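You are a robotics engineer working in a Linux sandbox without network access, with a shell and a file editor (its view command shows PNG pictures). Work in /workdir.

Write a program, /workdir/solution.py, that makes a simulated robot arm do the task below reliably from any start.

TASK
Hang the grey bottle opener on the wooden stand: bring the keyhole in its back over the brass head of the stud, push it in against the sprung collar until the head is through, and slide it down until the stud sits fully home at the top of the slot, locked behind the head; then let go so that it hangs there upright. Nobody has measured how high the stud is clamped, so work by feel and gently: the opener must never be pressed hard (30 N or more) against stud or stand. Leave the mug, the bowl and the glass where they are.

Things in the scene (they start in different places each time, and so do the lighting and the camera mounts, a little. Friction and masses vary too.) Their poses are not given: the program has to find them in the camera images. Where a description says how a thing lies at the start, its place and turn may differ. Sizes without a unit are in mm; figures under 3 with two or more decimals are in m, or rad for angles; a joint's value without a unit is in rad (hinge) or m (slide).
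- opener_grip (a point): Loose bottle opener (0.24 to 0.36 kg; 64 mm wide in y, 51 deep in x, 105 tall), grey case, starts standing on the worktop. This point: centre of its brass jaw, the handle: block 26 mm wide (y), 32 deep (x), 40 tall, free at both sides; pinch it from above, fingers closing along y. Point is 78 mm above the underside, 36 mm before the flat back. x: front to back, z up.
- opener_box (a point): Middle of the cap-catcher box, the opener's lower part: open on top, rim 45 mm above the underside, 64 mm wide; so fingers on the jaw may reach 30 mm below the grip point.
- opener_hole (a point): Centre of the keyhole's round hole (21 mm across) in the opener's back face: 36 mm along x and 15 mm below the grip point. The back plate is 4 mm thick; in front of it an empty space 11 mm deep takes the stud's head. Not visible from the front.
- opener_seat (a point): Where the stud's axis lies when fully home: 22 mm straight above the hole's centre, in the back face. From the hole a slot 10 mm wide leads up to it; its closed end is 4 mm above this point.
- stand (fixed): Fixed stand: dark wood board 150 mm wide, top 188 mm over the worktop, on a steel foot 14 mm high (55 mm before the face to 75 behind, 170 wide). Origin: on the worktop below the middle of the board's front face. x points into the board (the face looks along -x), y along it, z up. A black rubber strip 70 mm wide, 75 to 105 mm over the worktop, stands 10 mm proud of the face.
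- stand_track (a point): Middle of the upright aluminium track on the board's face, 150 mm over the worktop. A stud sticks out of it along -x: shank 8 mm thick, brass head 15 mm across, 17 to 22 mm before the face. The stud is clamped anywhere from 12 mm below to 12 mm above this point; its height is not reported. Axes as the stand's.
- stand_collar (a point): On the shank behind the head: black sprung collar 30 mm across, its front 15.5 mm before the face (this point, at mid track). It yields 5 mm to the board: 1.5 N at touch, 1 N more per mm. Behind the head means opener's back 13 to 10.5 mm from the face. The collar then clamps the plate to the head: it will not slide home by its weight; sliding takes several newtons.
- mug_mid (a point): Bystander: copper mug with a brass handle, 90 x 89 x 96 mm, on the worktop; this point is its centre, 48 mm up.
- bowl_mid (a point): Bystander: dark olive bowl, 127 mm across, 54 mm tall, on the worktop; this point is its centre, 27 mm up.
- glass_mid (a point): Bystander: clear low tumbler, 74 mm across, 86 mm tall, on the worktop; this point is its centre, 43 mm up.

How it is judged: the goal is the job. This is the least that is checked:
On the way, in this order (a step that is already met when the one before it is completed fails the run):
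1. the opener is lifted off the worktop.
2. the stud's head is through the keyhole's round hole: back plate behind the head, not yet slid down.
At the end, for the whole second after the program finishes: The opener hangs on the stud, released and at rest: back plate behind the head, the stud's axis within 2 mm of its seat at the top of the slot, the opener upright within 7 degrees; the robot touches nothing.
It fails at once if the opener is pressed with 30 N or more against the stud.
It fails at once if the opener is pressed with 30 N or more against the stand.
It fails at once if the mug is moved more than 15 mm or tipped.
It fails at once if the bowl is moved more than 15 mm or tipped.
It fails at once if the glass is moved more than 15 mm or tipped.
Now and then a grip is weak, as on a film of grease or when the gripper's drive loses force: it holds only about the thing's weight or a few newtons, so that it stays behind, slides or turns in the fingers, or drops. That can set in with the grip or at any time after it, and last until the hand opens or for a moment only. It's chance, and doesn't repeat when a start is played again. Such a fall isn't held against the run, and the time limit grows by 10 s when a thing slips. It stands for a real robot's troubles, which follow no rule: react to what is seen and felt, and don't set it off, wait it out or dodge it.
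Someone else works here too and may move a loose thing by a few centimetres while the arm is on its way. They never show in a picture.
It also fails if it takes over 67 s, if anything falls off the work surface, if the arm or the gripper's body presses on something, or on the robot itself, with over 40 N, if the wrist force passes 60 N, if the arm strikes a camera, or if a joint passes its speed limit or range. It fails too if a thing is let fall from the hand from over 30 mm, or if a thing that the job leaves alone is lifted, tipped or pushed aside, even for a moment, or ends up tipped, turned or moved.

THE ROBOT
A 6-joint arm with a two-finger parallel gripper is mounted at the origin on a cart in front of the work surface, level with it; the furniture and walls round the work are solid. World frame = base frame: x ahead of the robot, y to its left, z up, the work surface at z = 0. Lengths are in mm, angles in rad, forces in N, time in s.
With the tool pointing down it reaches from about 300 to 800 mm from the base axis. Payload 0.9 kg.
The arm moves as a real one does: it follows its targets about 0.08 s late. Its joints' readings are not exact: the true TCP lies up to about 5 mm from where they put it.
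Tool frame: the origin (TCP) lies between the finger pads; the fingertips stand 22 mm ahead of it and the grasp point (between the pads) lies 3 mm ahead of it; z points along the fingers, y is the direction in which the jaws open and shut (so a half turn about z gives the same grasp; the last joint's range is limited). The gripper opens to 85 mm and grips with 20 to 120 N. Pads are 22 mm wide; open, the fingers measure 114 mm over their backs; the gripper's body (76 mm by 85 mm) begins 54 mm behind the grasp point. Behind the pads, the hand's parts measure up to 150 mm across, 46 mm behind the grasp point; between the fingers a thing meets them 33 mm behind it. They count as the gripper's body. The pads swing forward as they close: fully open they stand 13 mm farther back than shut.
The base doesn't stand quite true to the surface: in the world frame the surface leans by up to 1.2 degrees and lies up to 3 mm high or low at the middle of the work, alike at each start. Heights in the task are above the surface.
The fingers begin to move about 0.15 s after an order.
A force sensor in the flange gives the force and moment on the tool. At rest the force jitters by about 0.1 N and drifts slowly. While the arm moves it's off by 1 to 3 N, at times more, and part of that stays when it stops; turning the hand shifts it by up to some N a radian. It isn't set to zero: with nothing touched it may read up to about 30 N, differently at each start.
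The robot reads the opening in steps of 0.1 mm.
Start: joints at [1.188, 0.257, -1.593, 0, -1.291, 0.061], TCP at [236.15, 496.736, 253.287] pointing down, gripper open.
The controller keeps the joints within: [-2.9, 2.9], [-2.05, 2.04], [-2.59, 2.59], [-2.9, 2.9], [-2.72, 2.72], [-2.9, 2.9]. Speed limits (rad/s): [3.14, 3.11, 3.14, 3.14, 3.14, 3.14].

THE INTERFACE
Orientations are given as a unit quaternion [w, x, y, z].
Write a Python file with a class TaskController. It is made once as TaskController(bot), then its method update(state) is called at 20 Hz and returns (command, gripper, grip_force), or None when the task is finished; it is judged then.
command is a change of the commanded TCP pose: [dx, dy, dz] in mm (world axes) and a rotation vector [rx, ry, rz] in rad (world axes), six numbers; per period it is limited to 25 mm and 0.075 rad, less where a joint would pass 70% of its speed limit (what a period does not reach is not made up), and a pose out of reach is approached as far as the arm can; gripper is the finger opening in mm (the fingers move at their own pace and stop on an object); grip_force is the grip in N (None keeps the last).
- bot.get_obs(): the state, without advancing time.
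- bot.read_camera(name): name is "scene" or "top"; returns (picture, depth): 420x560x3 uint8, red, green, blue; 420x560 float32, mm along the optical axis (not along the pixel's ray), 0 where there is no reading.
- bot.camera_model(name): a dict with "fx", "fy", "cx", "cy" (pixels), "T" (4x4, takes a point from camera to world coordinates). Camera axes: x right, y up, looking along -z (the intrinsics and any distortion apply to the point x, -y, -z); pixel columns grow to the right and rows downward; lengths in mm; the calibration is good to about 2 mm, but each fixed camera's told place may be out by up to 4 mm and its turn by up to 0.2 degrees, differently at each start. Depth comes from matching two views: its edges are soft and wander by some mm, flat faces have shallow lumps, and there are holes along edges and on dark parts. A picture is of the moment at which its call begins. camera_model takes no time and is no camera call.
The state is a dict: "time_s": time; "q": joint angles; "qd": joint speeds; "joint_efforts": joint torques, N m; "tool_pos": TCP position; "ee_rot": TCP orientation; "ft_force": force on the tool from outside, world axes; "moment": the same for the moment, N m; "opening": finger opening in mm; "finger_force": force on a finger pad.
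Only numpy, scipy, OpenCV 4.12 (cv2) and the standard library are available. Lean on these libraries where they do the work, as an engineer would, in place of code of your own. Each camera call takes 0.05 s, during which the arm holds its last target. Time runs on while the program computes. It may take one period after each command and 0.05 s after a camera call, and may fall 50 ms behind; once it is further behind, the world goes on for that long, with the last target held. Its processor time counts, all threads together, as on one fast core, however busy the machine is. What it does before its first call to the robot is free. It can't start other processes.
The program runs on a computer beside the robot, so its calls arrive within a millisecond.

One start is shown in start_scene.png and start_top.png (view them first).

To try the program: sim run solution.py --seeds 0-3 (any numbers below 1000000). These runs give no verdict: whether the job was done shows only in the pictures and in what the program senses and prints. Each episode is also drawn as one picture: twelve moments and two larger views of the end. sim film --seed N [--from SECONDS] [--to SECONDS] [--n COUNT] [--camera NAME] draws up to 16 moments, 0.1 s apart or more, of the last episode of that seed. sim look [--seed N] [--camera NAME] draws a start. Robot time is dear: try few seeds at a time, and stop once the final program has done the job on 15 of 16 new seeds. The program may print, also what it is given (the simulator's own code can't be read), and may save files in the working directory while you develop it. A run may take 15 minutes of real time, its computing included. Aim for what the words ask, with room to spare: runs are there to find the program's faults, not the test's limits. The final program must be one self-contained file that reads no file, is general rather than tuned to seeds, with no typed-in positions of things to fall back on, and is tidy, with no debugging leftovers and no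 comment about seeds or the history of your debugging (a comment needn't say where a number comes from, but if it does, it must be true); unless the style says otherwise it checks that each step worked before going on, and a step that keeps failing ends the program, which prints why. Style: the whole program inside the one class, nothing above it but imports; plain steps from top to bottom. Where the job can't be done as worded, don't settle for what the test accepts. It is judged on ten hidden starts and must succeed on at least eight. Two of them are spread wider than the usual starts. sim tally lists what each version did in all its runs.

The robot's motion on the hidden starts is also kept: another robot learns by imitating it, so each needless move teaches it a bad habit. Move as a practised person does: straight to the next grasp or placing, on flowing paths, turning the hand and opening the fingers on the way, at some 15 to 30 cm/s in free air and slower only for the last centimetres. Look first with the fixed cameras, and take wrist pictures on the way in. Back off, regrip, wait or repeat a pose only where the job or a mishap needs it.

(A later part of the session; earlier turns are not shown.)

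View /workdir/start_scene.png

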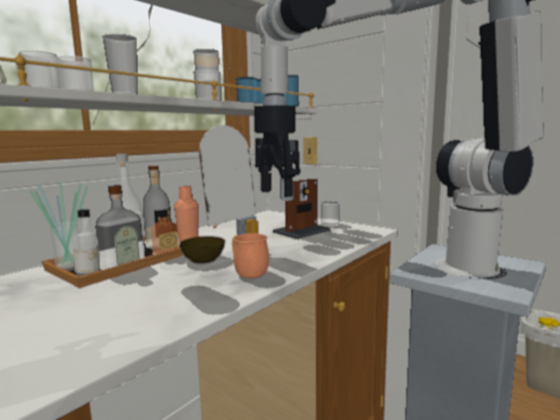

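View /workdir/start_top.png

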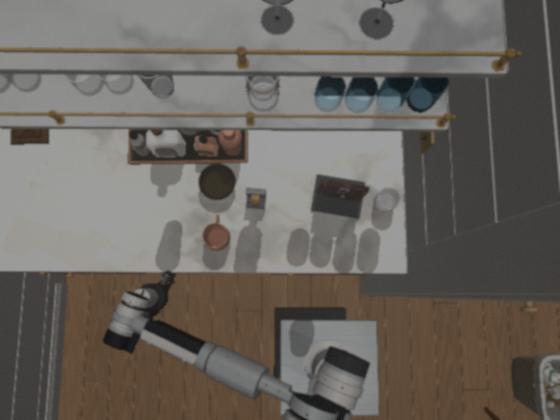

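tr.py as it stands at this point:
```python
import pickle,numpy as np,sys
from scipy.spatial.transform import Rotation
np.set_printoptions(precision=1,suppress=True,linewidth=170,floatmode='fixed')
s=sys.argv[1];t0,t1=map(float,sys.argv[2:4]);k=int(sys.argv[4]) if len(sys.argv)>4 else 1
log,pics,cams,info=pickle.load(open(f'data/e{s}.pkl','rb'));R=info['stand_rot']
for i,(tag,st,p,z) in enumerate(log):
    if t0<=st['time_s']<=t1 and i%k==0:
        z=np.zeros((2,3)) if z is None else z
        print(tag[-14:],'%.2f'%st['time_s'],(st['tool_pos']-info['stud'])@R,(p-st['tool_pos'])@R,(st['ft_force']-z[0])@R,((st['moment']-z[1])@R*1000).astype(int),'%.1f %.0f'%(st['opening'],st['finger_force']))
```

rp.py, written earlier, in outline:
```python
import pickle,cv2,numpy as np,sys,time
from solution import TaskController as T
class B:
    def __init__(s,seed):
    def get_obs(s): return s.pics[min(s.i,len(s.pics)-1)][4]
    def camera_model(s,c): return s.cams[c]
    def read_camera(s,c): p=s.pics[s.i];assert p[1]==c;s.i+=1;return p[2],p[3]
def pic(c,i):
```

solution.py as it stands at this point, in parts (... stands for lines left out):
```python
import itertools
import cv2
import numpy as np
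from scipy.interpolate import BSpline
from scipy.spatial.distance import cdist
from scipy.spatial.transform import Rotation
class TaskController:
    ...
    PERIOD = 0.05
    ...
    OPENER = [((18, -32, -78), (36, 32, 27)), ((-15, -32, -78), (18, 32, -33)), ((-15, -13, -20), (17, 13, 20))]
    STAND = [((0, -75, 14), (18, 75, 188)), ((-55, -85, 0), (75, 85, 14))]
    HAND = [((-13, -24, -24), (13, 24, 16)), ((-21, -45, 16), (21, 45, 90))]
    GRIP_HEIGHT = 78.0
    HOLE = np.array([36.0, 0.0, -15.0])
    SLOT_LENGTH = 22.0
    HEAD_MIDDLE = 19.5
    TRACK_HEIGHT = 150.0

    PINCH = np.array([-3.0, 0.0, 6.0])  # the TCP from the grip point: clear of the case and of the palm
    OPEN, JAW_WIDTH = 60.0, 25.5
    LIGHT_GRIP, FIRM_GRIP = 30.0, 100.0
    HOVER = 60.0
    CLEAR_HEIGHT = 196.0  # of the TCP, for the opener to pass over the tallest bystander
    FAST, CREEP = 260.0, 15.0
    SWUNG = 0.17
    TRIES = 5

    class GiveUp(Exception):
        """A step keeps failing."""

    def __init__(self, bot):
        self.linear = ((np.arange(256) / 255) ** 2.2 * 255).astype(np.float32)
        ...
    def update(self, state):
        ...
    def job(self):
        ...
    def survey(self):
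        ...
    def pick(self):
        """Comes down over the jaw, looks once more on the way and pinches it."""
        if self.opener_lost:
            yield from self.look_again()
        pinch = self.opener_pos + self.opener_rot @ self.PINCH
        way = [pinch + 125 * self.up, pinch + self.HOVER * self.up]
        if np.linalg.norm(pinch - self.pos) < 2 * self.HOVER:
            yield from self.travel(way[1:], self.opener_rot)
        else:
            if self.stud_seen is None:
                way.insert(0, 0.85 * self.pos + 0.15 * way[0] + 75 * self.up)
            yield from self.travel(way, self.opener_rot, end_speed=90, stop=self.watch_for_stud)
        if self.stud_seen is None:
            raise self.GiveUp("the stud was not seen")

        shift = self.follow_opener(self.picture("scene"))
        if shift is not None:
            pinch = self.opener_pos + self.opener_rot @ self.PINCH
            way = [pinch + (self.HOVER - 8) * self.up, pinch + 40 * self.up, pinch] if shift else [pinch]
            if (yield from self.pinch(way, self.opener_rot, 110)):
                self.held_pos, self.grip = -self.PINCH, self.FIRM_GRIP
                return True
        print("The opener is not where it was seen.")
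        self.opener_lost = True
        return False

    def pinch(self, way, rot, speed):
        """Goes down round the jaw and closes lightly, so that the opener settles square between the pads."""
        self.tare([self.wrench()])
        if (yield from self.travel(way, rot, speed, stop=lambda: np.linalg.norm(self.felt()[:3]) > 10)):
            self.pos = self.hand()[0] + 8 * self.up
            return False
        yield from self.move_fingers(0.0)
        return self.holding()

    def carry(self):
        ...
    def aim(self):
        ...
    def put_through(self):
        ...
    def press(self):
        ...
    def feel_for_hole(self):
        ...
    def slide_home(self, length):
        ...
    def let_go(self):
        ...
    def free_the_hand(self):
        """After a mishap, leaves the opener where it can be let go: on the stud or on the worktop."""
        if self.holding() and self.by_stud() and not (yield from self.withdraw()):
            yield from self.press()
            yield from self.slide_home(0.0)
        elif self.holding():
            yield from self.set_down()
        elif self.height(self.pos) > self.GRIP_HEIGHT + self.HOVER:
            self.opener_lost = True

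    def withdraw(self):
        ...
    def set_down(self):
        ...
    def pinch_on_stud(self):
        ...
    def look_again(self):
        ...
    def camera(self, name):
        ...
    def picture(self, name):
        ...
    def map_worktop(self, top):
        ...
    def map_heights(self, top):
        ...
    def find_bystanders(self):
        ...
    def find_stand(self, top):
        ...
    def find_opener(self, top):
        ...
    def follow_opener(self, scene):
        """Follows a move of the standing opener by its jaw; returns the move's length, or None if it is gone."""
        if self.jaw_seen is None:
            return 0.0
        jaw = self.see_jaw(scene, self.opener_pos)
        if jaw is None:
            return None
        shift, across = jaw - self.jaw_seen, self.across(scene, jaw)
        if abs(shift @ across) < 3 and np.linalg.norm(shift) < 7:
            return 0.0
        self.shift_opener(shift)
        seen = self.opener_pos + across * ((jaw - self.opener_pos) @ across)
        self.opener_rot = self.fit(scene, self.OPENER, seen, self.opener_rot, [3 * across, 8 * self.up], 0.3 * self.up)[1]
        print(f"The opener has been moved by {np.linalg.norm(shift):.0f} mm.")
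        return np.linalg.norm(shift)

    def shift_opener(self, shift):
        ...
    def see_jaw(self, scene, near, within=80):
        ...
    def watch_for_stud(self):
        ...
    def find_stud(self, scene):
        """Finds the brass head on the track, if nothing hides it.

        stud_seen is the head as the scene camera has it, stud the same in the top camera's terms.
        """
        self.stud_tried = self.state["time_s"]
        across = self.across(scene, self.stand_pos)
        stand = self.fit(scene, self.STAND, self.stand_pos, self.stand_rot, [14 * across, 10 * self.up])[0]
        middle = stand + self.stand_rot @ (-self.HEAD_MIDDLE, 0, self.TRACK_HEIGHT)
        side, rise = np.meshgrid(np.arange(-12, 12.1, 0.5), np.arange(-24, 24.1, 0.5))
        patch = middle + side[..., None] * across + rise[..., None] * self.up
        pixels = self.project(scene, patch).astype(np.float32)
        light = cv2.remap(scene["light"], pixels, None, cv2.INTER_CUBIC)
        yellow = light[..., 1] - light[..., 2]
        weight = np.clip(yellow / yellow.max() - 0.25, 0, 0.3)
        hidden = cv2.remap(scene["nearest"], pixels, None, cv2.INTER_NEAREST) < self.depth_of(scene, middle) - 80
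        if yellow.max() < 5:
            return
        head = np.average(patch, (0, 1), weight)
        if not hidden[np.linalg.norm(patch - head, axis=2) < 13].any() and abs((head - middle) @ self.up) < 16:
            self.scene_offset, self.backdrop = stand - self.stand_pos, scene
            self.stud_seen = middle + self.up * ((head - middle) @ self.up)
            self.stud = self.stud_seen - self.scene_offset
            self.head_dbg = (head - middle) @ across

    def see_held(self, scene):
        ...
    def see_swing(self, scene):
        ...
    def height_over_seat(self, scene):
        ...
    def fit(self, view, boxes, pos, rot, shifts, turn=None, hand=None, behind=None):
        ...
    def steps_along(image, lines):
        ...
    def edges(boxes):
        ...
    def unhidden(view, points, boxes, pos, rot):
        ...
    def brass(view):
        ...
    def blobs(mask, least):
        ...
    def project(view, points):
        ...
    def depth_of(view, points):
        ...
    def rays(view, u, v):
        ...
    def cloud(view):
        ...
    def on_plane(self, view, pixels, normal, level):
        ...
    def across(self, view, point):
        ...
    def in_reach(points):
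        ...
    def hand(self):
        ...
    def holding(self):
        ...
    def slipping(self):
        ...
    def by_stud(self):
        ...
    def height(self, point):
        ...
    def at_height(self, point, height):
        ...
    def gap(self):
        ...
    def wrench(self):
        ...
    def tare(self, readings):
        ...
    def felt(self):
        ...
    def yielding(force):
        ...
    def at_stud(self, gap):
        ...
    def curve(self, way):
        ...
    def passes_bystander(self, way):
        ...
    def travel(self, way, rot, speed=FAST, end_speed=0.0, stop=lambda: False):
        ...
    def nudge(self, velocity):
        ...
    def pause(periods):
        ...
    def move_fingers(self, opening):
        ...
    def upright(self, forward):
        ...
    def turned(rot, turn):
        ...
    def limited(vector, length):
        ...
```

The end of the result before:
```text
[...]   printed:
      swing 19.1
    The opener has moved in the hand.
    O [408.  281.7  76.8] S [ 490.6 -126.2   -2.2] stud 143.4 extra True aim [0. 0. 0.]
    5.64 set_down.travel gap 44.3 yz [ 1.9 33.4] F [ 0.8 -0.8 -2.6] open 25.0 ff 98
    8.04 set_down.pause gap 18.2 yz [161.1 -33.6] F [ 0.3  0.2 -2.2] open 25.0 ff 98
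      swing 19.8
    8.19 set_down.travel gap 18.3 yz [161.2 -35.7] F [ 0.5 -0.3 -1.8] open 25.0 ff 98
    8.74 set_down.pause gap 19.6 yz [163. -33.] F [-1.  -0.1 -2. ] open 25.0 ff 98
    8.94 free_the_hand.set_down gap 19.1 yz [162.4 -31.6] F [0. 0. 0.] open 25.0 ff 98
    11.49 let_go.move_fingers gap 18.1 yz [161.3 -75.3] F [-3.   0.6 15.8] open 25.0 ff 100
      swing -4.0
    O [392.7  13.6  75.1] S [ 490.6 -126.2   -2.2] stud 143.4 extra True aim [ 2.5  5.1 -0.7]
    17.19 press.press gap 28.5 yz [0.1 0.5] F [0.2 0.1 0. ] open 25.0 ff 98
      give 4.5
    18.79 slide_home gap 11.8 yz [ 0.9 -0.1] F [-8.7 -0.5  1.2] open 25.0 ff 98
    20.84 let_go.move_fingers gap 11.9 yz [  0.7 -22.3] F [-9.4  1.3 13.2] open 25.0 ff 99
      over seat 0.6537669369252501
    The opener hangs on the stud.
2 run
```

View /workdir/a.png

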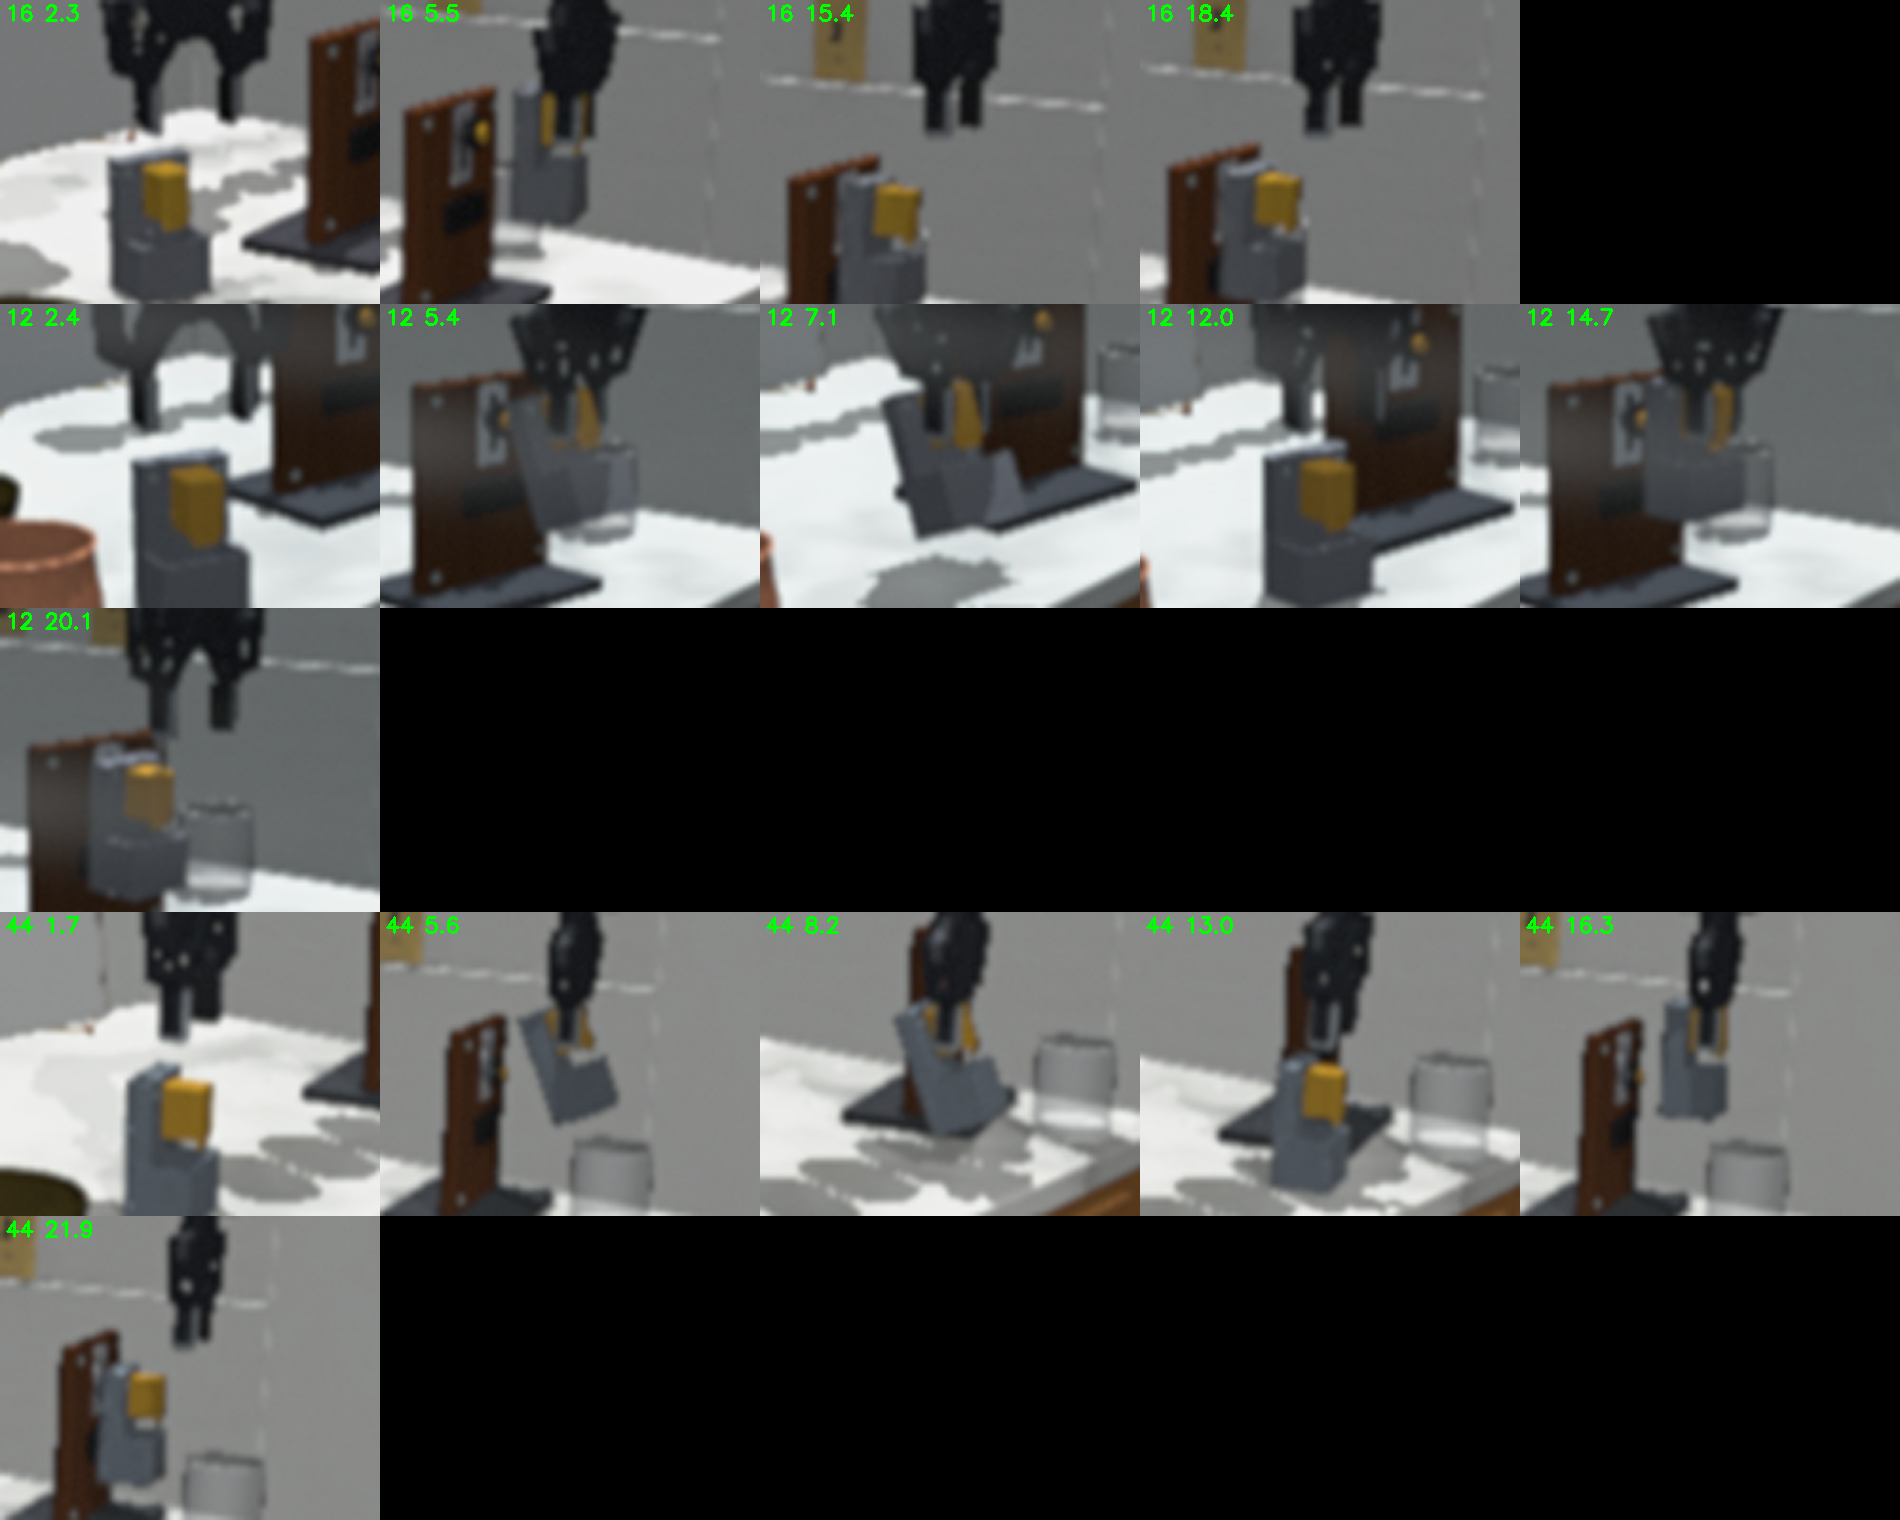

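```bash
cd /workdir; python3 tr.py 16 3.0 4.3 1; python3 tr.py 16 9 13 3; python3 - <<'E'
from rp import *
y=lambda R:np.degrees(np.arctan2(R[1,0],R[0,0]))
r=[]
for s in(16,35,48,8,13,9):
    c=T(B(s));c.survey();i=2
    while c.stud_seen is None: c.find_stud(pic(c,i));i+=1
    a=y(c.opener_rot);R0=c.opener_rot;v0=pic(c,1);j0=c.jaw_seen;p0=c.opener_pos;v=pic(c,i);c.follow_opener(v)
    o=[]
    for vv,j,p in((v0,j0,p0),(v,c.jaw_seen,c.opener_pos)):
        h=c.across(vv,j);seen=p+h*((j-p)@h)
        P,R,q=c.fit(vv,c.OPENER,seen,R0,[3*h,8*c.up],.3*c.up);o+=[y(R),(P-seen)@h]
        if s in(16,35): r.append(tile(c,vv,P,R,size=480))
    st=[x[1]['opening'] for x in c.bot.log if x[0].startswith('aim')]
    print(s,round(a,1),np.array(o),st[:1],c.opener_pos-p0)
cv2.imwrite('a.png',np.hstack(r))
E
```

View /workdir/a.png

```text
pinch.travel 3.04 [ 83.9 202.4 -64.0] [ -2.2  -0.8 -11.5] [-1.0  0.9  0.8] [107  16 -20] 60.0 0
pinch.travel 3.09 [ 83.4 202.2 -69.1] [-1.7 -0.7 -8.3] [-0.6  0.7  1.4] [103   8 -29] 60.0 0
pinch.travel 3.14 [ 82.8 202.0 -73.2] [-1.2 -0.5 -5.1] [-0.4  0.9  1.2] [118  12 -29] 60.0 0
h.move_fingers 3.19 [ 82.4 201.8 -76.0] [-0.8 -0.3 -2.3] [-1.3  0.3  0.8] [70 28  0] 60.0 0
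h.move_fingers 3.24 [ 82.2 201.7 -77.4] [-0.6 -0.2 -0.8] [-1.0  0.4  0.7] [ 97  21 -37] 60.0 0
h.move_fingers 3.29 [ 82.2 201.7 -77.8] [-0.5 -0.2 -0.5] [-0.6  0.7  1.0] [103  19 -34] 60.0 0
h.move_fingers 3.34 [ 82.2 201.7 -77.8] [-0.6 -0.2 -0.5] [-0.2  0.5  0.9] [127  15 -17] 60.0 0
h.move_fingers 3.39 [ 82.2 201.7 -77.8] [-0.6 -0.2 -0.4] [-0.2  0.7  0.8] [119   0 -29] 54.2 0
h.move_fingers 3.44 [ 82.1 201.7 -77.9] [-0.5 -0.2 -0.4] [-0.3  0.5  1.0] [107  17 -28] 46.9 0
h.move_fingers 3.49 [ 82.0 201.7 -77.9] [-0.4 -0.1 -0.3] [-0.5  0.5  0.9] [126  12 -27] 39.3 0
h.move_fingers 3.54 [ 82.2 201.7 -77.9] [-0.5 -0.2 -0.3] [1.6 1.9 1.9] [ 229 -135  -36] 31.8 0
h.move_fingers 3.59 [ 82.3 201.7 -77.9] [-0.6 -0.1 -0.3] [ 0.1  2.3 10.4] [404 -85   8] 27.9 30
h.move_fingers 3.64 [ 82.3 201.7 -77.9] [-0.6 -0.2 -0.4] [-0.0  1.9  8.0] [354 -48 -11] 27.9 30
carry.travel 3.69 [ 82.3 201.7 -77.9] [-0.6 -0.2  1.7] [0.1 2.0 7.8] [338 -53 -10] 27.9 30
carry.travel 3.74 [ 82.5 201.7 -77.7] [-0.9 -0.2  3.8] [ 0.5  3.0 17.4] [ 546 -122  -57] 26.3 93
carry.travel 3.79 [ 82.4 201.6 -77.6] [-0.9 -0.1  8.5] [0.4 0.3 0.2] [131 -43 -19] 26.3 94
carry.travel 3.84 [ 81.6 201.3 -76.9] [-0.4  0.1 14.3] [ 0.5  0.4 -2.6] [154  16 -24] 26.3 94
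carry.travel 3.89 [ 79.9 200.7 -74.6] [ 0.5  0.5 20.2] [-0.5  0.7 -2.9] [153  88 -29] 26.3 94
carry.travel 3.94 [ 78.2 200.0 -69.9] [ 0.8  0.7 25.4] [-1.2  0.0 -3.4] [102 114 -24] 26.3 94
carry.travel 3.99 [ 77.4 199.7 -62.3] [-0.8  0.4 29.3] [-1.3 -0.2 -3.4] [126 111 -38] 26.3 94
carry.travel 4.04 [ 77.0 199.4 -52.5] [-4.3 -0.5 31.8] [-0.8  1.2 -3.2] [157   4 -14] 26.3 94
carry.travel 4.09 [ 75.6 198.8 -41.4] [-8.3 -1.5 32.4] [ 0.3  1.1 -3.0] [151 -10  -6] 26.3 94
carry.travel 4.14 [ 73.0 197.8 -29.2] [-12.8  -2.5  30.8] [-1.0 -0.3 -3.1] [ 97  78 -19] 26.3 94
carry.travel 4.19 [ 70.4 196.7 -15.9] [-18.6  -3.9  26.4] [ 0.8 -0.7 -1.0] [137 -56   5] 26.3 94
carry.travel 4.24 [ 65.5 194.9  -3.7] [-23.7  -5.1  21.3] [ 0.0  0.7 -0.6] [129 -66 -10] 26.3 94
carry.travel 4.29 [ 58.1 192.6   6.6] [-27.6  -6.0  16.5] [ 0.1  0.2 -1.2] [ 99 -24   8] 26.3 94
slide_home 9.14 [-34.5  -7.4  19.5] [ 2.3  0.3 -0.4] [-8.9  0.1  2.5] [   2 1872  -94] 26.3 95
slide_home 9.29 [-34.5  -7.4  19.2] [ 1.9  0.3 -2.2] [-8.0 -0.7  3.3] [-164 1734 -136] 26.3 94
slide_home 9.44 [-34.2  -7.4  18.3] [ 1.1  0.3 -3.6] [-11.2  -0.0   4.7] [-160 2318 -206] 26.3 94
slide_home 9.59 [-34.4  -7.4  16.3] [ 0.6  0.3 -3.9] [-10.7  -0.3   5.0] [-174 2206 -218] 26.3 94
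slide_home 9.74 [-34.6  -7.3  15.3] [-0.1  0.4 -3.1] [-13.1   3.4  14.7] [ 590 2465 -129] 26.3 96
slide_home 9.89 [-34.9  -7.0  14.7] [-0.6  0.7 -1.9] [-11.6   5.2  16.3] [ 836 2070  -76] 26.3 96
slide_home 10.04 [-35.1  -6.7  14.3] [-0.8  0.9 -1.4] [-8.8  3.9 12.4] [ 683 1548  -28] 26.3 96
slide_home 10.19 [-35.3  -6.3  13.9] [-0.9  0.9 -1.9] [-7.3  3.8 10.7] [ 647 1305    2] 26.3 97
slide_home 10.34 [-35.3  -5.8  13.2] [-1.1  0.8 -2.2] [-6.4  4.6  9.9] [ 782 1191   16] 26.3 97
slide_home 10.49 [-35.3  -5.4  12.7] [-1.2  0.9 -2.6] [-6.3  4.0 10.5] [ 583 1219  -51] 26.3 96
slide_home 10.64 [-35.2  -5.0  12.1] [-1.4  0.8 -3.0] [-5.9  3.3 10.0] [ 452 1214  -96] 26.3 95
slide_home 10.79 [-35.2  -4.7  11.5] [-1.4  0.8 -3.5] [-5.8  3.2  9.5] [ 434 1219 -100] 26.3 95
slide_home 10.94 [-35.2  -4.5  10.9] [-1.5  0.7 -3.8] [-6.9  4.4 11.8] [ 601 1366 -125] 26.3 95
slide_home 11.09 [-35.2  -4.3  10.6] [-1.7  1.0 -3.8] [-7.5  1.7 12.6] [ 209 1387 -230] 26.3 94
slide_home 11.24 [-35.2  -4.1  10.4] [-1.9  1.5 -3.5] [-6.5 -1.0 13.9] [-299 1367 -338] 26.3 93
slide_home 11.39 [-35.3  -3.8  10.3] [-2.0  1.3 -3.4] [-6.1 -3.9 13.7] [-845 1269 -449] 26.3 93
slide_home 11.54 [-35.2  -3.8  10.3] [-2.1  0.9 -3.3] [-6.2 -3.8 13.9] [-810 1263 -460] 26.3 93
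slide_home 11.69 [-35.3  -3.8  10.3] [-2.2  0.5 -3.2] [-6.2 -3.9 13.7] [-813 1255 -461] 26.3 93
slide_home 11.84 [-35.3  -3.8  10.3] [-2.3 -0.0 -3.1] [-6.3 -4.6 13.9] [-928 1288 -481] 26.3 92
slide_home 11.99 [-35.2  -3.9  10.3] [-2.4 -0.5 -2.9] [-6.5 -4.4 14.2] [-917 1285 -501] 26.3 92
slide_home 12.14 [-35.3  -4.0  10.3] [-2.5 -1.0 -2.6] [-6.2 -2.0 15.1] [-526 1272 -419] 26.3 93
slide_home 12.29 [-35.3  -4.4  10.3] [-2.5 -1.2 -2.0] [-4.9  4.4 15.6] [ 627 1021 -194] 26.3 96
slide_home 12.44 [-35.3  -4.5  10.3] [-2.4 -0.6 -1.6] [-4.7  4.7 14.7] [ 677  928 -169] 26.3 96
slide_home 12.59 [-35.3  -4.5  10.3] [-2.2 -0.1 -1.2] [-4.6  4.6 14.8] [ 674  932 -172] 26.3 96
slide_home 12.74 [-35.3  -4.5  10.3] [-2.1  0.5 -0.9] [-4.4  5.1 14.3] [ 806  898 -126] 26.3 97
_hand.withdraw 12.89 [-35.3  -4.4  10.3] [-2.8  0.9 -0.2] [-4.1  4.0 13.6] [ 611  888 -147] 26.3 96
The opener has been moved by 19 mm.
16 -13.7 [-24.7  -3.6 -24.3  -3.5] [26.28] [18.8 -3.6  0.3]
The opener has been moved by 20 mm.
35 13.4 [17.2  3.2 15.7  2.8] [25.258] [  2.1 -19.7  -0.1]
The opener has been moved by 15 mm.
48 -15.1 [-18.8   0.1 -19.   -0.8] [24.965999999999998] [10.5 11.3  0.2]
The opener has been moved by 16 mm.
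8 -12.4 [-14.1  -0.1 -15.8   0. ] [24.819999999999997] [ 6.8 14.9  0.2]
The opener has been moved by 32 mm.
13 -11.8 [-11.7   0.3 -13.4  -0.4] [24.965999999999998] [-17.2 -27.4  -0.4]
The opener has been moved by 22 mm.
9 -0.1 [-4.   1.1 -2.5  1.2] [] [-19.9 -10.2  -0.4]
```

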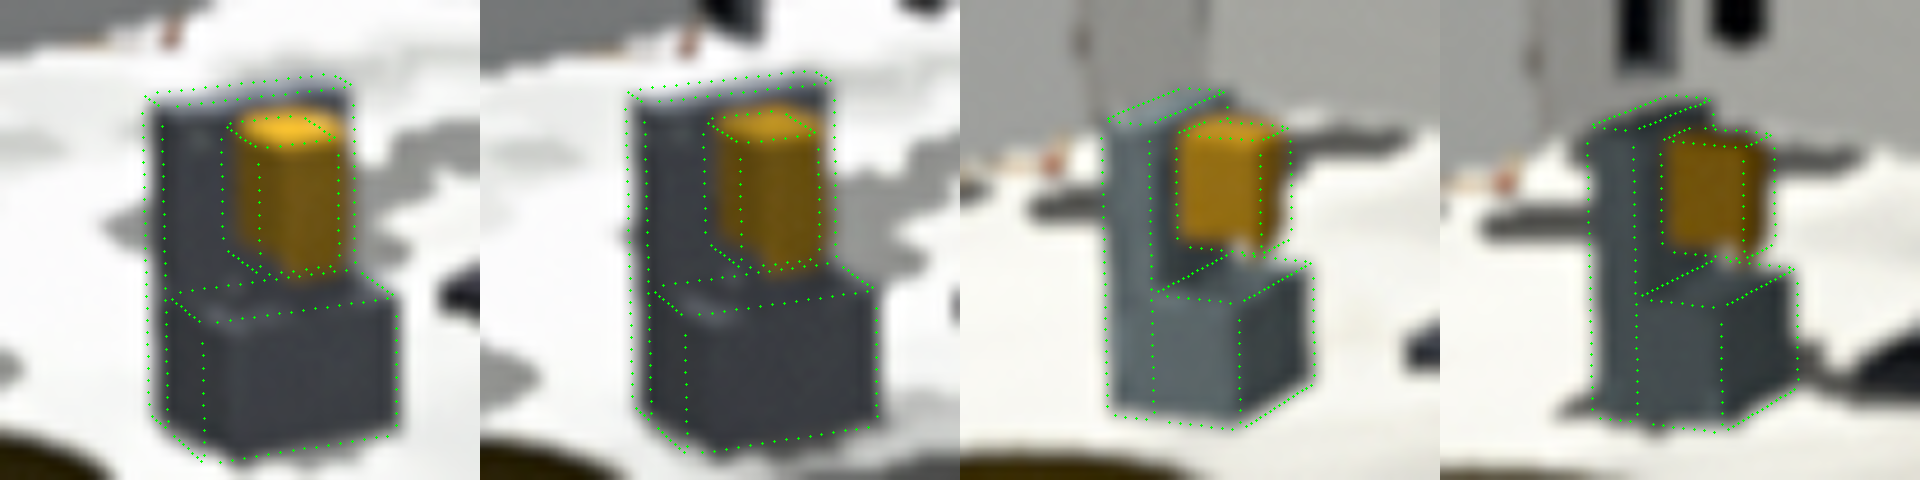

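```bash
cd /workdir; python3 - <<'E'
exec(open('ed.py').read())
R("""        seen = self.opener_pos + across * ((jaw - self.opener_pos) @ across)
        self.opener_rot = self.fit(scene, self.OPENER, seen, self.opener_rot, [3 * across, 8 * self.up], 0.3 * self.up)[1]
""","")
R("""            if (yield from self.pinch(way, self.opener_rot, 110)):
""","""            if (yield from self.pinch(way, self.opener_rot, 110)) and self.state["opening"] < self.SKEWED:
""")
R("    SWUNG = 0.17\n","    SKEWED = 27.3  # a wider pinch has the jaw askew between the pads\n    SWUNG = 0.17  # a larger swing in the fingers calls for a fresh grip\n")
R("closes lightly, so that the opener settles square between the pads.","closes lightly, as the closing pads also press downwards.")
R("""        if self.holding() and self.by_stud() and""","""        if self.grip != self.FIRM_GRIP:
            return
        if self.holding() and self.by_stud() and""")
R("            self.head_dbg = (head - middle) @ across\n","")
W()
E
grep -n dbg solution.py; awk 'length>120{print FILENAME": "FNR}' solution.py; wc solution.py; sed -n 1,420p solution.py
```

```text
  740  4249 36715 solution.py
import itertools

import cv2
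import numpy as np
from scipy.interpolate import BSpline
from scipy.spatial.distance import cdist
from scipy.spatial.transform import Rotation


class TaskController:
    """Hangs the bottle opener on the stud of the stand.

    The top camera places the opener and the stand, the scene camera gives the
    height of the stud and the pose of the opener in the hand, and the force
    sensor does the rest. The steps are generators that yield once a period.
    A pose is a position and a matrix whose columns are forward, left and up;
    "gap" is the distance of the opener's back from the board's face.
    """

    PERIOD = 0.05

    # Shapes as boxes (low corner, high corner) about the grip point, the stand's origin and the TCP.
    OPENER = [((18, -32, -78), (36, 32, 27)), ((-15, -32, -78), (18, 32, -33)), ((-15, -13, -20), (17, 13, 20))]
    STAND = [((0, -75, 14), (18, 75, 188)), ((-55, -85, 0), (75, 85, 14))]
    HAND = [((-13, -24, -24), (13, 24, 16)), ((-21, -45, 16), (21, 45, 90))]
    GRIP_HEIGHT = 78.0
    HOLE = np.array([36.0, 0.0, -15.0])
    SLOT_LENGTH = 22.0
    HEAD_MIDDLE = 19.5
    TRACK_HEIGHT = 150.0

    PINCH = np.array([-3.0, 0.0, 6.0])  # the TCP from the grip point: clear of the case and of the palm
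    OPEN, JAW_WIDTH = 60.0, 25.5
    LIGHT_GRIP, FIRM_GRIP = 30.0, 100.0
    HOVER = 60.0
    CLEAR_HEIGHT = 196.0  # of the TCP, for the opener to pass over the tallest bystander
    FAST, CREEP = 260.0, 15.0
    SKEWED = 27.3  # a wider pinch has the jaw askew between the pads
    SWUNG = 0.17  # a larger swing in the fingers calls for a fresh grip
    TRIES = 5

    class GiveUp(Exception):
        """A step keeps failing."""

    def __init__(self, bot):
        self.linear = ((np.arange(256) / 255) ** 2.2 * 255).astype(np.float32)
        self.bot = bot
        self.cameras = {name: self.camera(name) for name in ("top", "scene")}
        self.state = bot.get_obs()
        self.pos, self.rot = self.hand()
        self.sent_pos, self.sent_rot = self.pos, self.rot
        self.home = self.pos
        self.speed = 0.0
        self.opening, self.grip = self.OPEN, self.LIGHT_GRIP
        self.stud_seen = None
        self.weak_periods = 0
        self.over_seat = None
        self.steps = self.job()

    def update(self, state):
        self.state = state
        weak = self.grip == self.FIRM_GRIP and state["finger_force"] < 0.5 * self.FIRM_GRIP
        self.weak_periods = self.weak_periods + 1 if weak else 0
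        try:
            next(self.steps)
        except StopIteration:
            return None
        except self.GiveUp as reason:
            print(f"Giving up: {reason}")
            return None
        move = self.limited(self.pos - self.sent_pos, 24.5)
        turn = self.limited(Rotation.from_matrix(self.rot @ self.sent_rot.T).as_rotvec(), 0.07)
        self.sent_pos, self.sent_rot = self.sent_pos + move, self.turned(self.sent_rot, turn)
        return np.r_[move, turn], self.opening, self.grip

    # ------------------------------------------------------------------ the job

    def job(self):
        self.survey()
        for _ in range(self.TRIES):
            if self.over_seat is None:
                home = ((yield from self.pick()) and (yield from self.carry()) and (yield from self.aim())
                        and (yield from self.put_through()) and (yield from self.slide_home(self.SLOT_LENGTH)))
            else:
                home = (yield from self.pinch_on_stud()) and (yield from self.slide_home(self.over_seat))
            if not home:
                yield from self.free_the_hand()
            yield from self.let_go()
            # A stop felt at the right depth is surer than the picture.
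            if self.over_seat is not None and self.over_seat < (4.0 if home and self.slid_cleanly else 1.2):
                print("The opener hangs on the stud.")
                return
        raise self.GiveUp(f"the opener does not hang after {self.TRIES} tries")

    def survey(self):
        """Finds the worktop, the stand, the opener and, unless the hand hides it, the stud."""
        for _ in range(3):
            top = self.picture("top")
            self.map_worktop(top)
            if self.find_stand(top) and self.find_opener(top):
                break
        else:
            raise self.GiveUp("the stand or the opener was not seen")
        self.find_bystanders()
        scene = self.picture("scene")
        self.jaw_seen = self.see_jaw(scene, self.opener_pos)
        self.find_stud(scene)

    def pick(self):
        """Comes down over the jaw, looks once more on the way and pinches it."""
        if self.opener_lost:
            yield from self.look_again()
        pinch = self.opener_pos + self.opener_rot @ self.PINCH
        way = [pinch + 125 * self.up, pinch + self.HOVER * self.up]
        if np.linalg.norm(pinch - self.pos) < 2 * self.HOVER:
            yield from self.travel(way[1:], self.opener_rot)
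        else:
            if self.stud_seen is None:
                way.insert(0, 0.85 * self.pos + 0.15 * way[0] + 75 * self.up)
            yield from self.travel(way, self.opener_rot, end_speed=90, stop=self.watch_for_stud)
        if self.stud_seen is None:
            raise self.GiveUp("the stud was not seen")

        shift = self.follow_opener(self.picture("scene"))
        if shift is not None:
            pinch = self.opener_pos + self.opener_rot @ self.PINCH
            way = [pinch + (self.HOVER - 8) * self.up, pinch + 40 * self.up, pinch] if shift else [pinch]
            if (yield from self.pinch(way, self.opener_rot, 110)) and self.state["opening"] < self.SKEWED:
                self.held_pos, self.grip = -self.PINCH, self.FIRM_GRIP
                return True
        print("The opener is not where it was seen.")
        self.opener_lost = True
        return False

    def pinch(self, way, rot, speed):
        """Goes down round the jaw and closes lightly, as the closing pads also press downwards."""
        self.tare([self.wrench()])
        if (yield from self.travel(way, rot, speed, stop=lambda: np.linalg.norm(self.felt()[:3]) > 10)):
            self.pos = self.hand()[0] + 8 * self.up
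            return False
        yield from self.move_fingers(0.0)
        return self.holding()

    def carry(self):
        """Lifts the opener and swings it round to the front of the stud, over anything near the way."""
        forward, side, _ = (self.pos - self.stand_pos) @ self.stand_rot
        start = self.pos
        if forward < -80:
            side = 0.6 * np.clip(side, -130, 130)
        elif abs(side) > 100:
            side = np.copysign(150, side)
        else:
            start = start - (forward + 100) * self.stand_rot[:, 0]
        front = self.at_stud(75) + side * self.stand_rot[:, 1]

        level = self.height(front)
        way = [self.at_height(start, level + 10), front + 10 * self.up, self.at_stud(72), self.at_stud(52)]
        self.from_above = self.passes_bystander(way)
        if self.from_above:
            way = [start, start + self.limited(front - start, 50), front, self.at_stud(60), self.at_stud(44)]
            way = [self.at_height(point, self.CLEAR_HEIGHT) for point in way]
        if (yield from self.travel(way, self.stand_rot, end_speed=60, stop=self.slipping)):
            print("The grip failed on the way.")
            return False
        return True

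    def aim(self):
        """Corrects the aim by where the held opener is seen, and closes in on the stud."""
        scene = self.picture("scene")
        error = scene["hand"][1] @ (self.see_held(scene) - self.held_pos)
        if self.see_swing(scene) > self.SWUNG or error @ self.up < -14:
            print("The opener has moved in the hand.")
            return False
        # The picture shows one level direction only. The top camera's error along the opener's x
        # went into the pinch and mostly cancels at the stand, so most of what shows is sideways.
        across = self.across(scene, self.stud)
        doubts = np.array([self.opener_rot[:, 0] - self.stand_rot[:, 0], self.opener_rot[:, 1],
                           0.4 * self.stand_rot[:, 0], 0.4 * self.stand_rot[:, 1]])
        spread = doubts.T @ doubts
        error = spread @ across * (error @ across) / (across @ spread @ across + 0.08) + self.up * (error @ self.up)
        self.held_pos = self.held_pos + scene["hand"][1].T @ error
        way = [self.at_stud(42), self.at_stud(34)]
        if self.from_above:
            way = [self.at_height(self.at_stud(29), self.CLEAR_HEIGHT), self.at_stud(29)]
        return not (yield from self.travel(way, self.stand_rot, 80, self.CREEP, stop=self.slipping))

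    def put_through(self):
        """Pushes until the collar bottoms out; if the back lands on the head, feels for the hole."""
        readings = []
        for _ in range(5):
            yield from self.nudge([0 if self.from_above else self.CREEP, 0, 0])
            readings.append(self.wrench())
        self.tare(readings[1:])
        for _ in range(3):
            give = yield from self.press()
            if give is None:
                print("The grip failed while pushing.")
                return False
            if give > 2.5 and self.gap() < 20:
                return True
            if not (yield from self.feel_for_hole()):
                break
        print("The keyhole was not found.")
        return False

    def press(self):
        """Pushes towards the board up to a firm stop; returns how far it gave under load."""
        touch = self.gap()
        while self.holding() and self.gap() > -8 and not (self.slipping() and self.gap() > 22):
            force = self.felt()
            if force[0] > -2.0:
                touch = self.gap()
            if force[0] < -8.5:
                return touch - self.gap()
            yield from self.nudge([np.clip(self.CREEP + 1.4 * force[0], 3, self.CREEP), *self.yielding(force[1:3])])
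        return None

    def feel_for_hole(self):
        """Wipes the back lightly over the head until that drops into the hole.

        The twist about the upright tells on which side of the hole the head lies.
        """
        readings = []
        for _ in range(4):
            yield from self.nudge([1.2 * (self.felt()[0] + 6), 0, 0])
            readings.append(self.felt())
        fx, fy, _, _, _, mz = np.mean(readings, 0)
        head_y = ((self.held_pos + self.HOLE)[0] * fy - 1000 * mz) / fx
        sweep = [(1, 0), (1, 4.5), (-0.6, 4.5), (-0.6, -4.5), (1, -4.5), (1, -9), (-0.6, -9), (-0.6, 9), (1, 9)]
        reach = np.copysign(np.clip(abs(head_y), 9, 16), head_y)
        on_head, place = self.gap(), np.zeros(2)
        for corner in np.array(sweep) * (reach, 1):
            while np.linalg.norm(corner - place) > 0.01:
                if self.gap() < on_head - 1.0:
                    return True
                if self.slipping():
                    return False
                step = self.limited(corner - place, 8 * self.PERIOD)
                place += step
                yield from self.nudge([1.5 * (self.felt()[0] + 4), *step / self.PERIOD])
        return False

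    def slide_home(self, length):
        """Slides down along the collar, giving way sideways, until the slot's end meets the stud."""
        start, slid, jammed, slipped = self.hand()[0], 0.0, 0, False
        while self.holding() and jammed < 60 and slid < length + 20:
            force = self.felt()
            slid = (start - self.hand()[0]) @ self.up
            slipped |= self.slipping()
            if force[2] > 10 and slid > length - 7:
                self.slid_cleanly = abs(slid - length) < 4.5 and not slipped
                return True
            stuck = force[2] > 10 and abs(force[1]) < 3
            jammed += force[2] > 10
            wiggle = 8 * np.cos(jammed * 0.2) if stuck and jammed > 4 else 0
            down = np.clip(2.0 * (13.5 - force[2]), -5, 15 if slid < length - 6 else 9)
            yield from self.nudge([0.8 * (force[0] + 5.5), self.yielding(force[1]) + wiggle, -down])
        print("The opener did not slide home.")
        return False

    def let_go(self):
        """Opens, draws the hand clear and, at the stand, looks how the opener hangs."""
        at_stand = self.by_stud()
        yield from self.move_fingers(self.OPEN)
        self.over_seat = None
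        if at_stand:
            back = self.pos - 12 * self.stand_rot[:, 0]
            yield from self.travel([back + 25 * self.up, back + 70 * self.up - 25 * self.stand_rot[:, 0]], self.rot)
            self.over_seat = self.height_over_seat(self.picture("scene"))
            self.opener_lost = self.over_seat is None
        elif self.height(self.pos) < self.GRIP_HEIGHT + self.HOVER:
            rise = self.GRIP_HEIGHT + self.PINCH[2] + self.HOVER - self.height(self.pos)
            yield from self.travel([self.pos + rise * self.rot[:, 2]], self.rot)

    # ------------------------------------------------------------------ mishaps

    def free_the_hand(self):
        """After a mishap, leaves the opener where it can be let go: on the stud or on the worktop."""
        if self.grip != self.FIRM_GRIP:
            return
        if self.holding() and self.by_stud() and not (yield from self.withdraw()):
            yield from self.press()
            yield from self.slide_home(0.0)
        elif self.holding():
            yield from self.set_down()
        elif self.height(self.pos) > self.GRIP_HEIGHT + self.HOVER:
            self.opener_lost = True

    def withdraw(self):
        """Draws the opener back off the stud; False if it is caught behind the head."""
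        while self.gap() < 28 and self.holding():
            force = self.felt()
            if force[0] > 7:
                return False
            yield from self.nudge([-self.CREEP, *self.yielding(force[1:3])])
        return True

    def set_down(self):
        """Stands the opener on the nearest free spot, by feel, as it may have slid in the fingers."""
        spots = np.vstack([self.free_spots, self.opener_pos + self.opener_rot @ self.PINCH])
        spot = spots[np.linalg.norm((spots - self.pos)[:, :2], axis=1).argmin()]
        height = self.height(self.pos)
        low = min(height, self.GRIP_HEIGHT + 48)
        way = [spot]
        if height > low and abs((self.pos - self.stand_pos) @ self.stand_rot[:, 1]) < 130:
            way.insert(0, spot - self.stand_rot[:, 0] * max(0, (spot - self.stand_pos) @ self.stand_rot[:, 0] + 110))
        if height > low and self.passes_bystander(way):
            way, height = [self.pos, self.pos, *way, spot], self.CLEAR_HEIGHT + 15
        way = [self.at_height(point, height) for point in way] + [self.at_height(spot, low)]
        yield from self.travel(way, self.rot, stop=lambda: not self.holding())
        yield from self.pause(3)
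        self.opener_lost = not self.holding()
        if self.opener_lost:
            return

        standing, swing = self.rot, self.see_swing(self.picture("scene"))
        if swing > self.SWUNG:
            yield from self.travel([self.pos + 5 * self.up], self.turned(standing, -swing * standing[:, 1]))
            yield from self.pause(4)
        self.tare([self.wrench()])
        while self.holding() and self.felt()[2] < 5 and self.height(self.pos) > self.GRIP_HEIGHT - 15:
            yield from self.nudge([0, 0, -18])
        self.shift_opener(self.pos - standing @ self.PINCH - self.opener_pos)
        self.opener_rot = standing

    def pinch_on_stud(self):
        """Takes the hanging opener by the jaw again, straight in from where the hand drew back to."""
        forward, _, rise = (self.at_stud(16) - self.pos) @ self.stand_rot
        pinch = self.pos + self.stand_rot @ (forward, 0, rise + self.over_seat - self.SLOT_LENGTH + 2)
        return (yield from self.pinch([pinch + self.stand_rot @ (-6, 0, 35), pinch], self.stand_rot, 80))

    def look_again(self):
        """Moves out of the top camera's way and finds the opener afresh."""
        above = np.r_[self.pos[:2], self.home[2]]
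        yield from self.travel([above, above + self.limited(self.home - above, 220)], self.rot)
        for _ in range(3):
            top = self.picture("top")
            self.map_heights(top)
            if self.find_opener(top):
                break
        else:
            raise self.GiveUp("no opener was seen standing on the worktop")
        self.find_bystanders()
        self.jaw_seen = self.see_jaw(self.picture("scene"), self.opener_pos)

    # ------------------------------------------------------------------ seeing

    def camera(self, name):
        model = self.bot.camera_model(name)
        camera = dict(model, eye=model["T"][:3, 3], axes=model["T"][:3, :3])
        return dict(camera, pixel_rays=self.rays(camera, *np.indices((420, 560), float)[::-1]))

    def picture(self, name):
        """A picture with its camera's model and the pose of the hand at that moment."""
        hand = self.hand()
        colour, depth = self.bot.read_camera(name)
        self.state = self.bot.get_obs()
        nearest = cv2.erode(np.where(depth > 0, depth, np.float32(1e4)), np.ones((3, 3)))
        return dict(self.cameras[name], colour=colour, light=cv2.LUT(colour, self.linear), depth=depth,
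                    nearest=nearest, hand=hand)

    def map_worktop(self, top):
        """Fits the worktop's lean. Its level is taken as z = 0, which is truer than the depth."""
        points = self.cloud(top)[::3, ::3].reshape(-1, 3)
        points = points[self.in_reach(points) & (abs(points[:, 2]) < 25)]
        flat = np.ones(len(points), bool)
        for _ in range(4):
            middle = points[flat].mean(0)
            normal = np.linalg.svd(points[flat] - middle, full_matrices=False)[2][2]
            flat = abs((points - middle) @ normal) < 9
        self.up = normal * np.sign(normal[2])
        self.level, self.depth_level = middle[:2] @ self.up[:2], middle @ self.up
        self.map_heights(top)

    def map_heights(self, top):
        self.points = self.cloud(top)
        self.heights = np.where(self.in_reach(self.points), self.points @ self.up - self.depth_level, -1e3)

    def find_bystanders(self):
        """Keeps the points of the other things that stand about, and the spots with room for the opener."""
        patches = self.blobs((self.heights > 35) & (self.heights < 115), 12)
        points = np.vstack([self.points[patch][::3] for patch in patches])
        on_stand = (abs((points - self.stand_pos) @ self.stand_rot)[:, :2] < (60, 100)).all(1)
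        on_opener = (abs((points - self.opener_pos) @ self.opener_rot - (10, 0, 0))[:, :2] < (48, 54)).all(1)
        self.bystanders = points[~on_stand & ~on_opener]

        bare = (abs(self.heights) < 20) | (np.linalg.norm((self.points - self.opener_pos)[..., :2], axis=2) < 62)
        room = cv2.distanceTransform(cv2.medianBlur(bare.astype(np.uint8), 5), cv2.DIST_L2, 3)
        spots = self.points[(room > 20) & (self.heights > -20)]
        local = (spots - self.stand_pos) @ self.stand_rot
        self.free_spots = spots[(local[:, 0] < -110) | (abs(local[:, 1]) > 160)]

    def find_stand(self, top):
        """The board's top is a bar of the right height and length, with holes in the depth on its dark wood."""
        high = abs(self.heights - 185) < 22
        brown = top["colour"][..., 0] > 1.1 * top["colour"][..., 2]
        for rows, columns in self.blobs(brown & (high | (top["depth"] == 0)), 80):
            points = self.on_plane(top, np.c_[columns, rows], self.up, self.level + 188)
            sure = points[high[rows, columns]]
            if len(sure) < 40:
                continue
            forward = np.linalg.svd((sure - sure.mean(0))[:, :2], full_matrices=False)[2][1]
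            rot = self.upright(forward * np.sign(forward @ sure[0, :2]))
            depths, sides = sure @ rot[:, 0], points @ rot[:, 1]
            if 110 < np.ptp(sides) < 200 and np.ptp(depths) < 60:
                pos = rot @ (depths.mean() - 8, (sides.min() + sides.max()) / 2, self.level)
                for reach in (16, 6):
                    pos, rot, _ = self.fit(top, self.STAND, pos, rot, reach * rot.T[:2], reach / 100 * self.up)
                self.stand_pos, self.stand_rot = pos, rot
                return True
        return False

    def find_opener(self, top):
        """The jaw is a brass patch of the right height, with the case standing behind it."""
        high = abs(self.heights - 100) < 25
        for blob in self.blobs(high & self.brass(top), 30):
            jaw = self.on_plane(top, np.mean(blob, 1)[::-1], self.up, self.level + self.GRIP_HEIGHT + 20)
            around = (self.points[high] - jaw)[:, :2]
            around = around[np.linalg.norm(around, axis=1) < 46]
            if 6 < np.linalg.norm(around.mean(0)) < 26:
```

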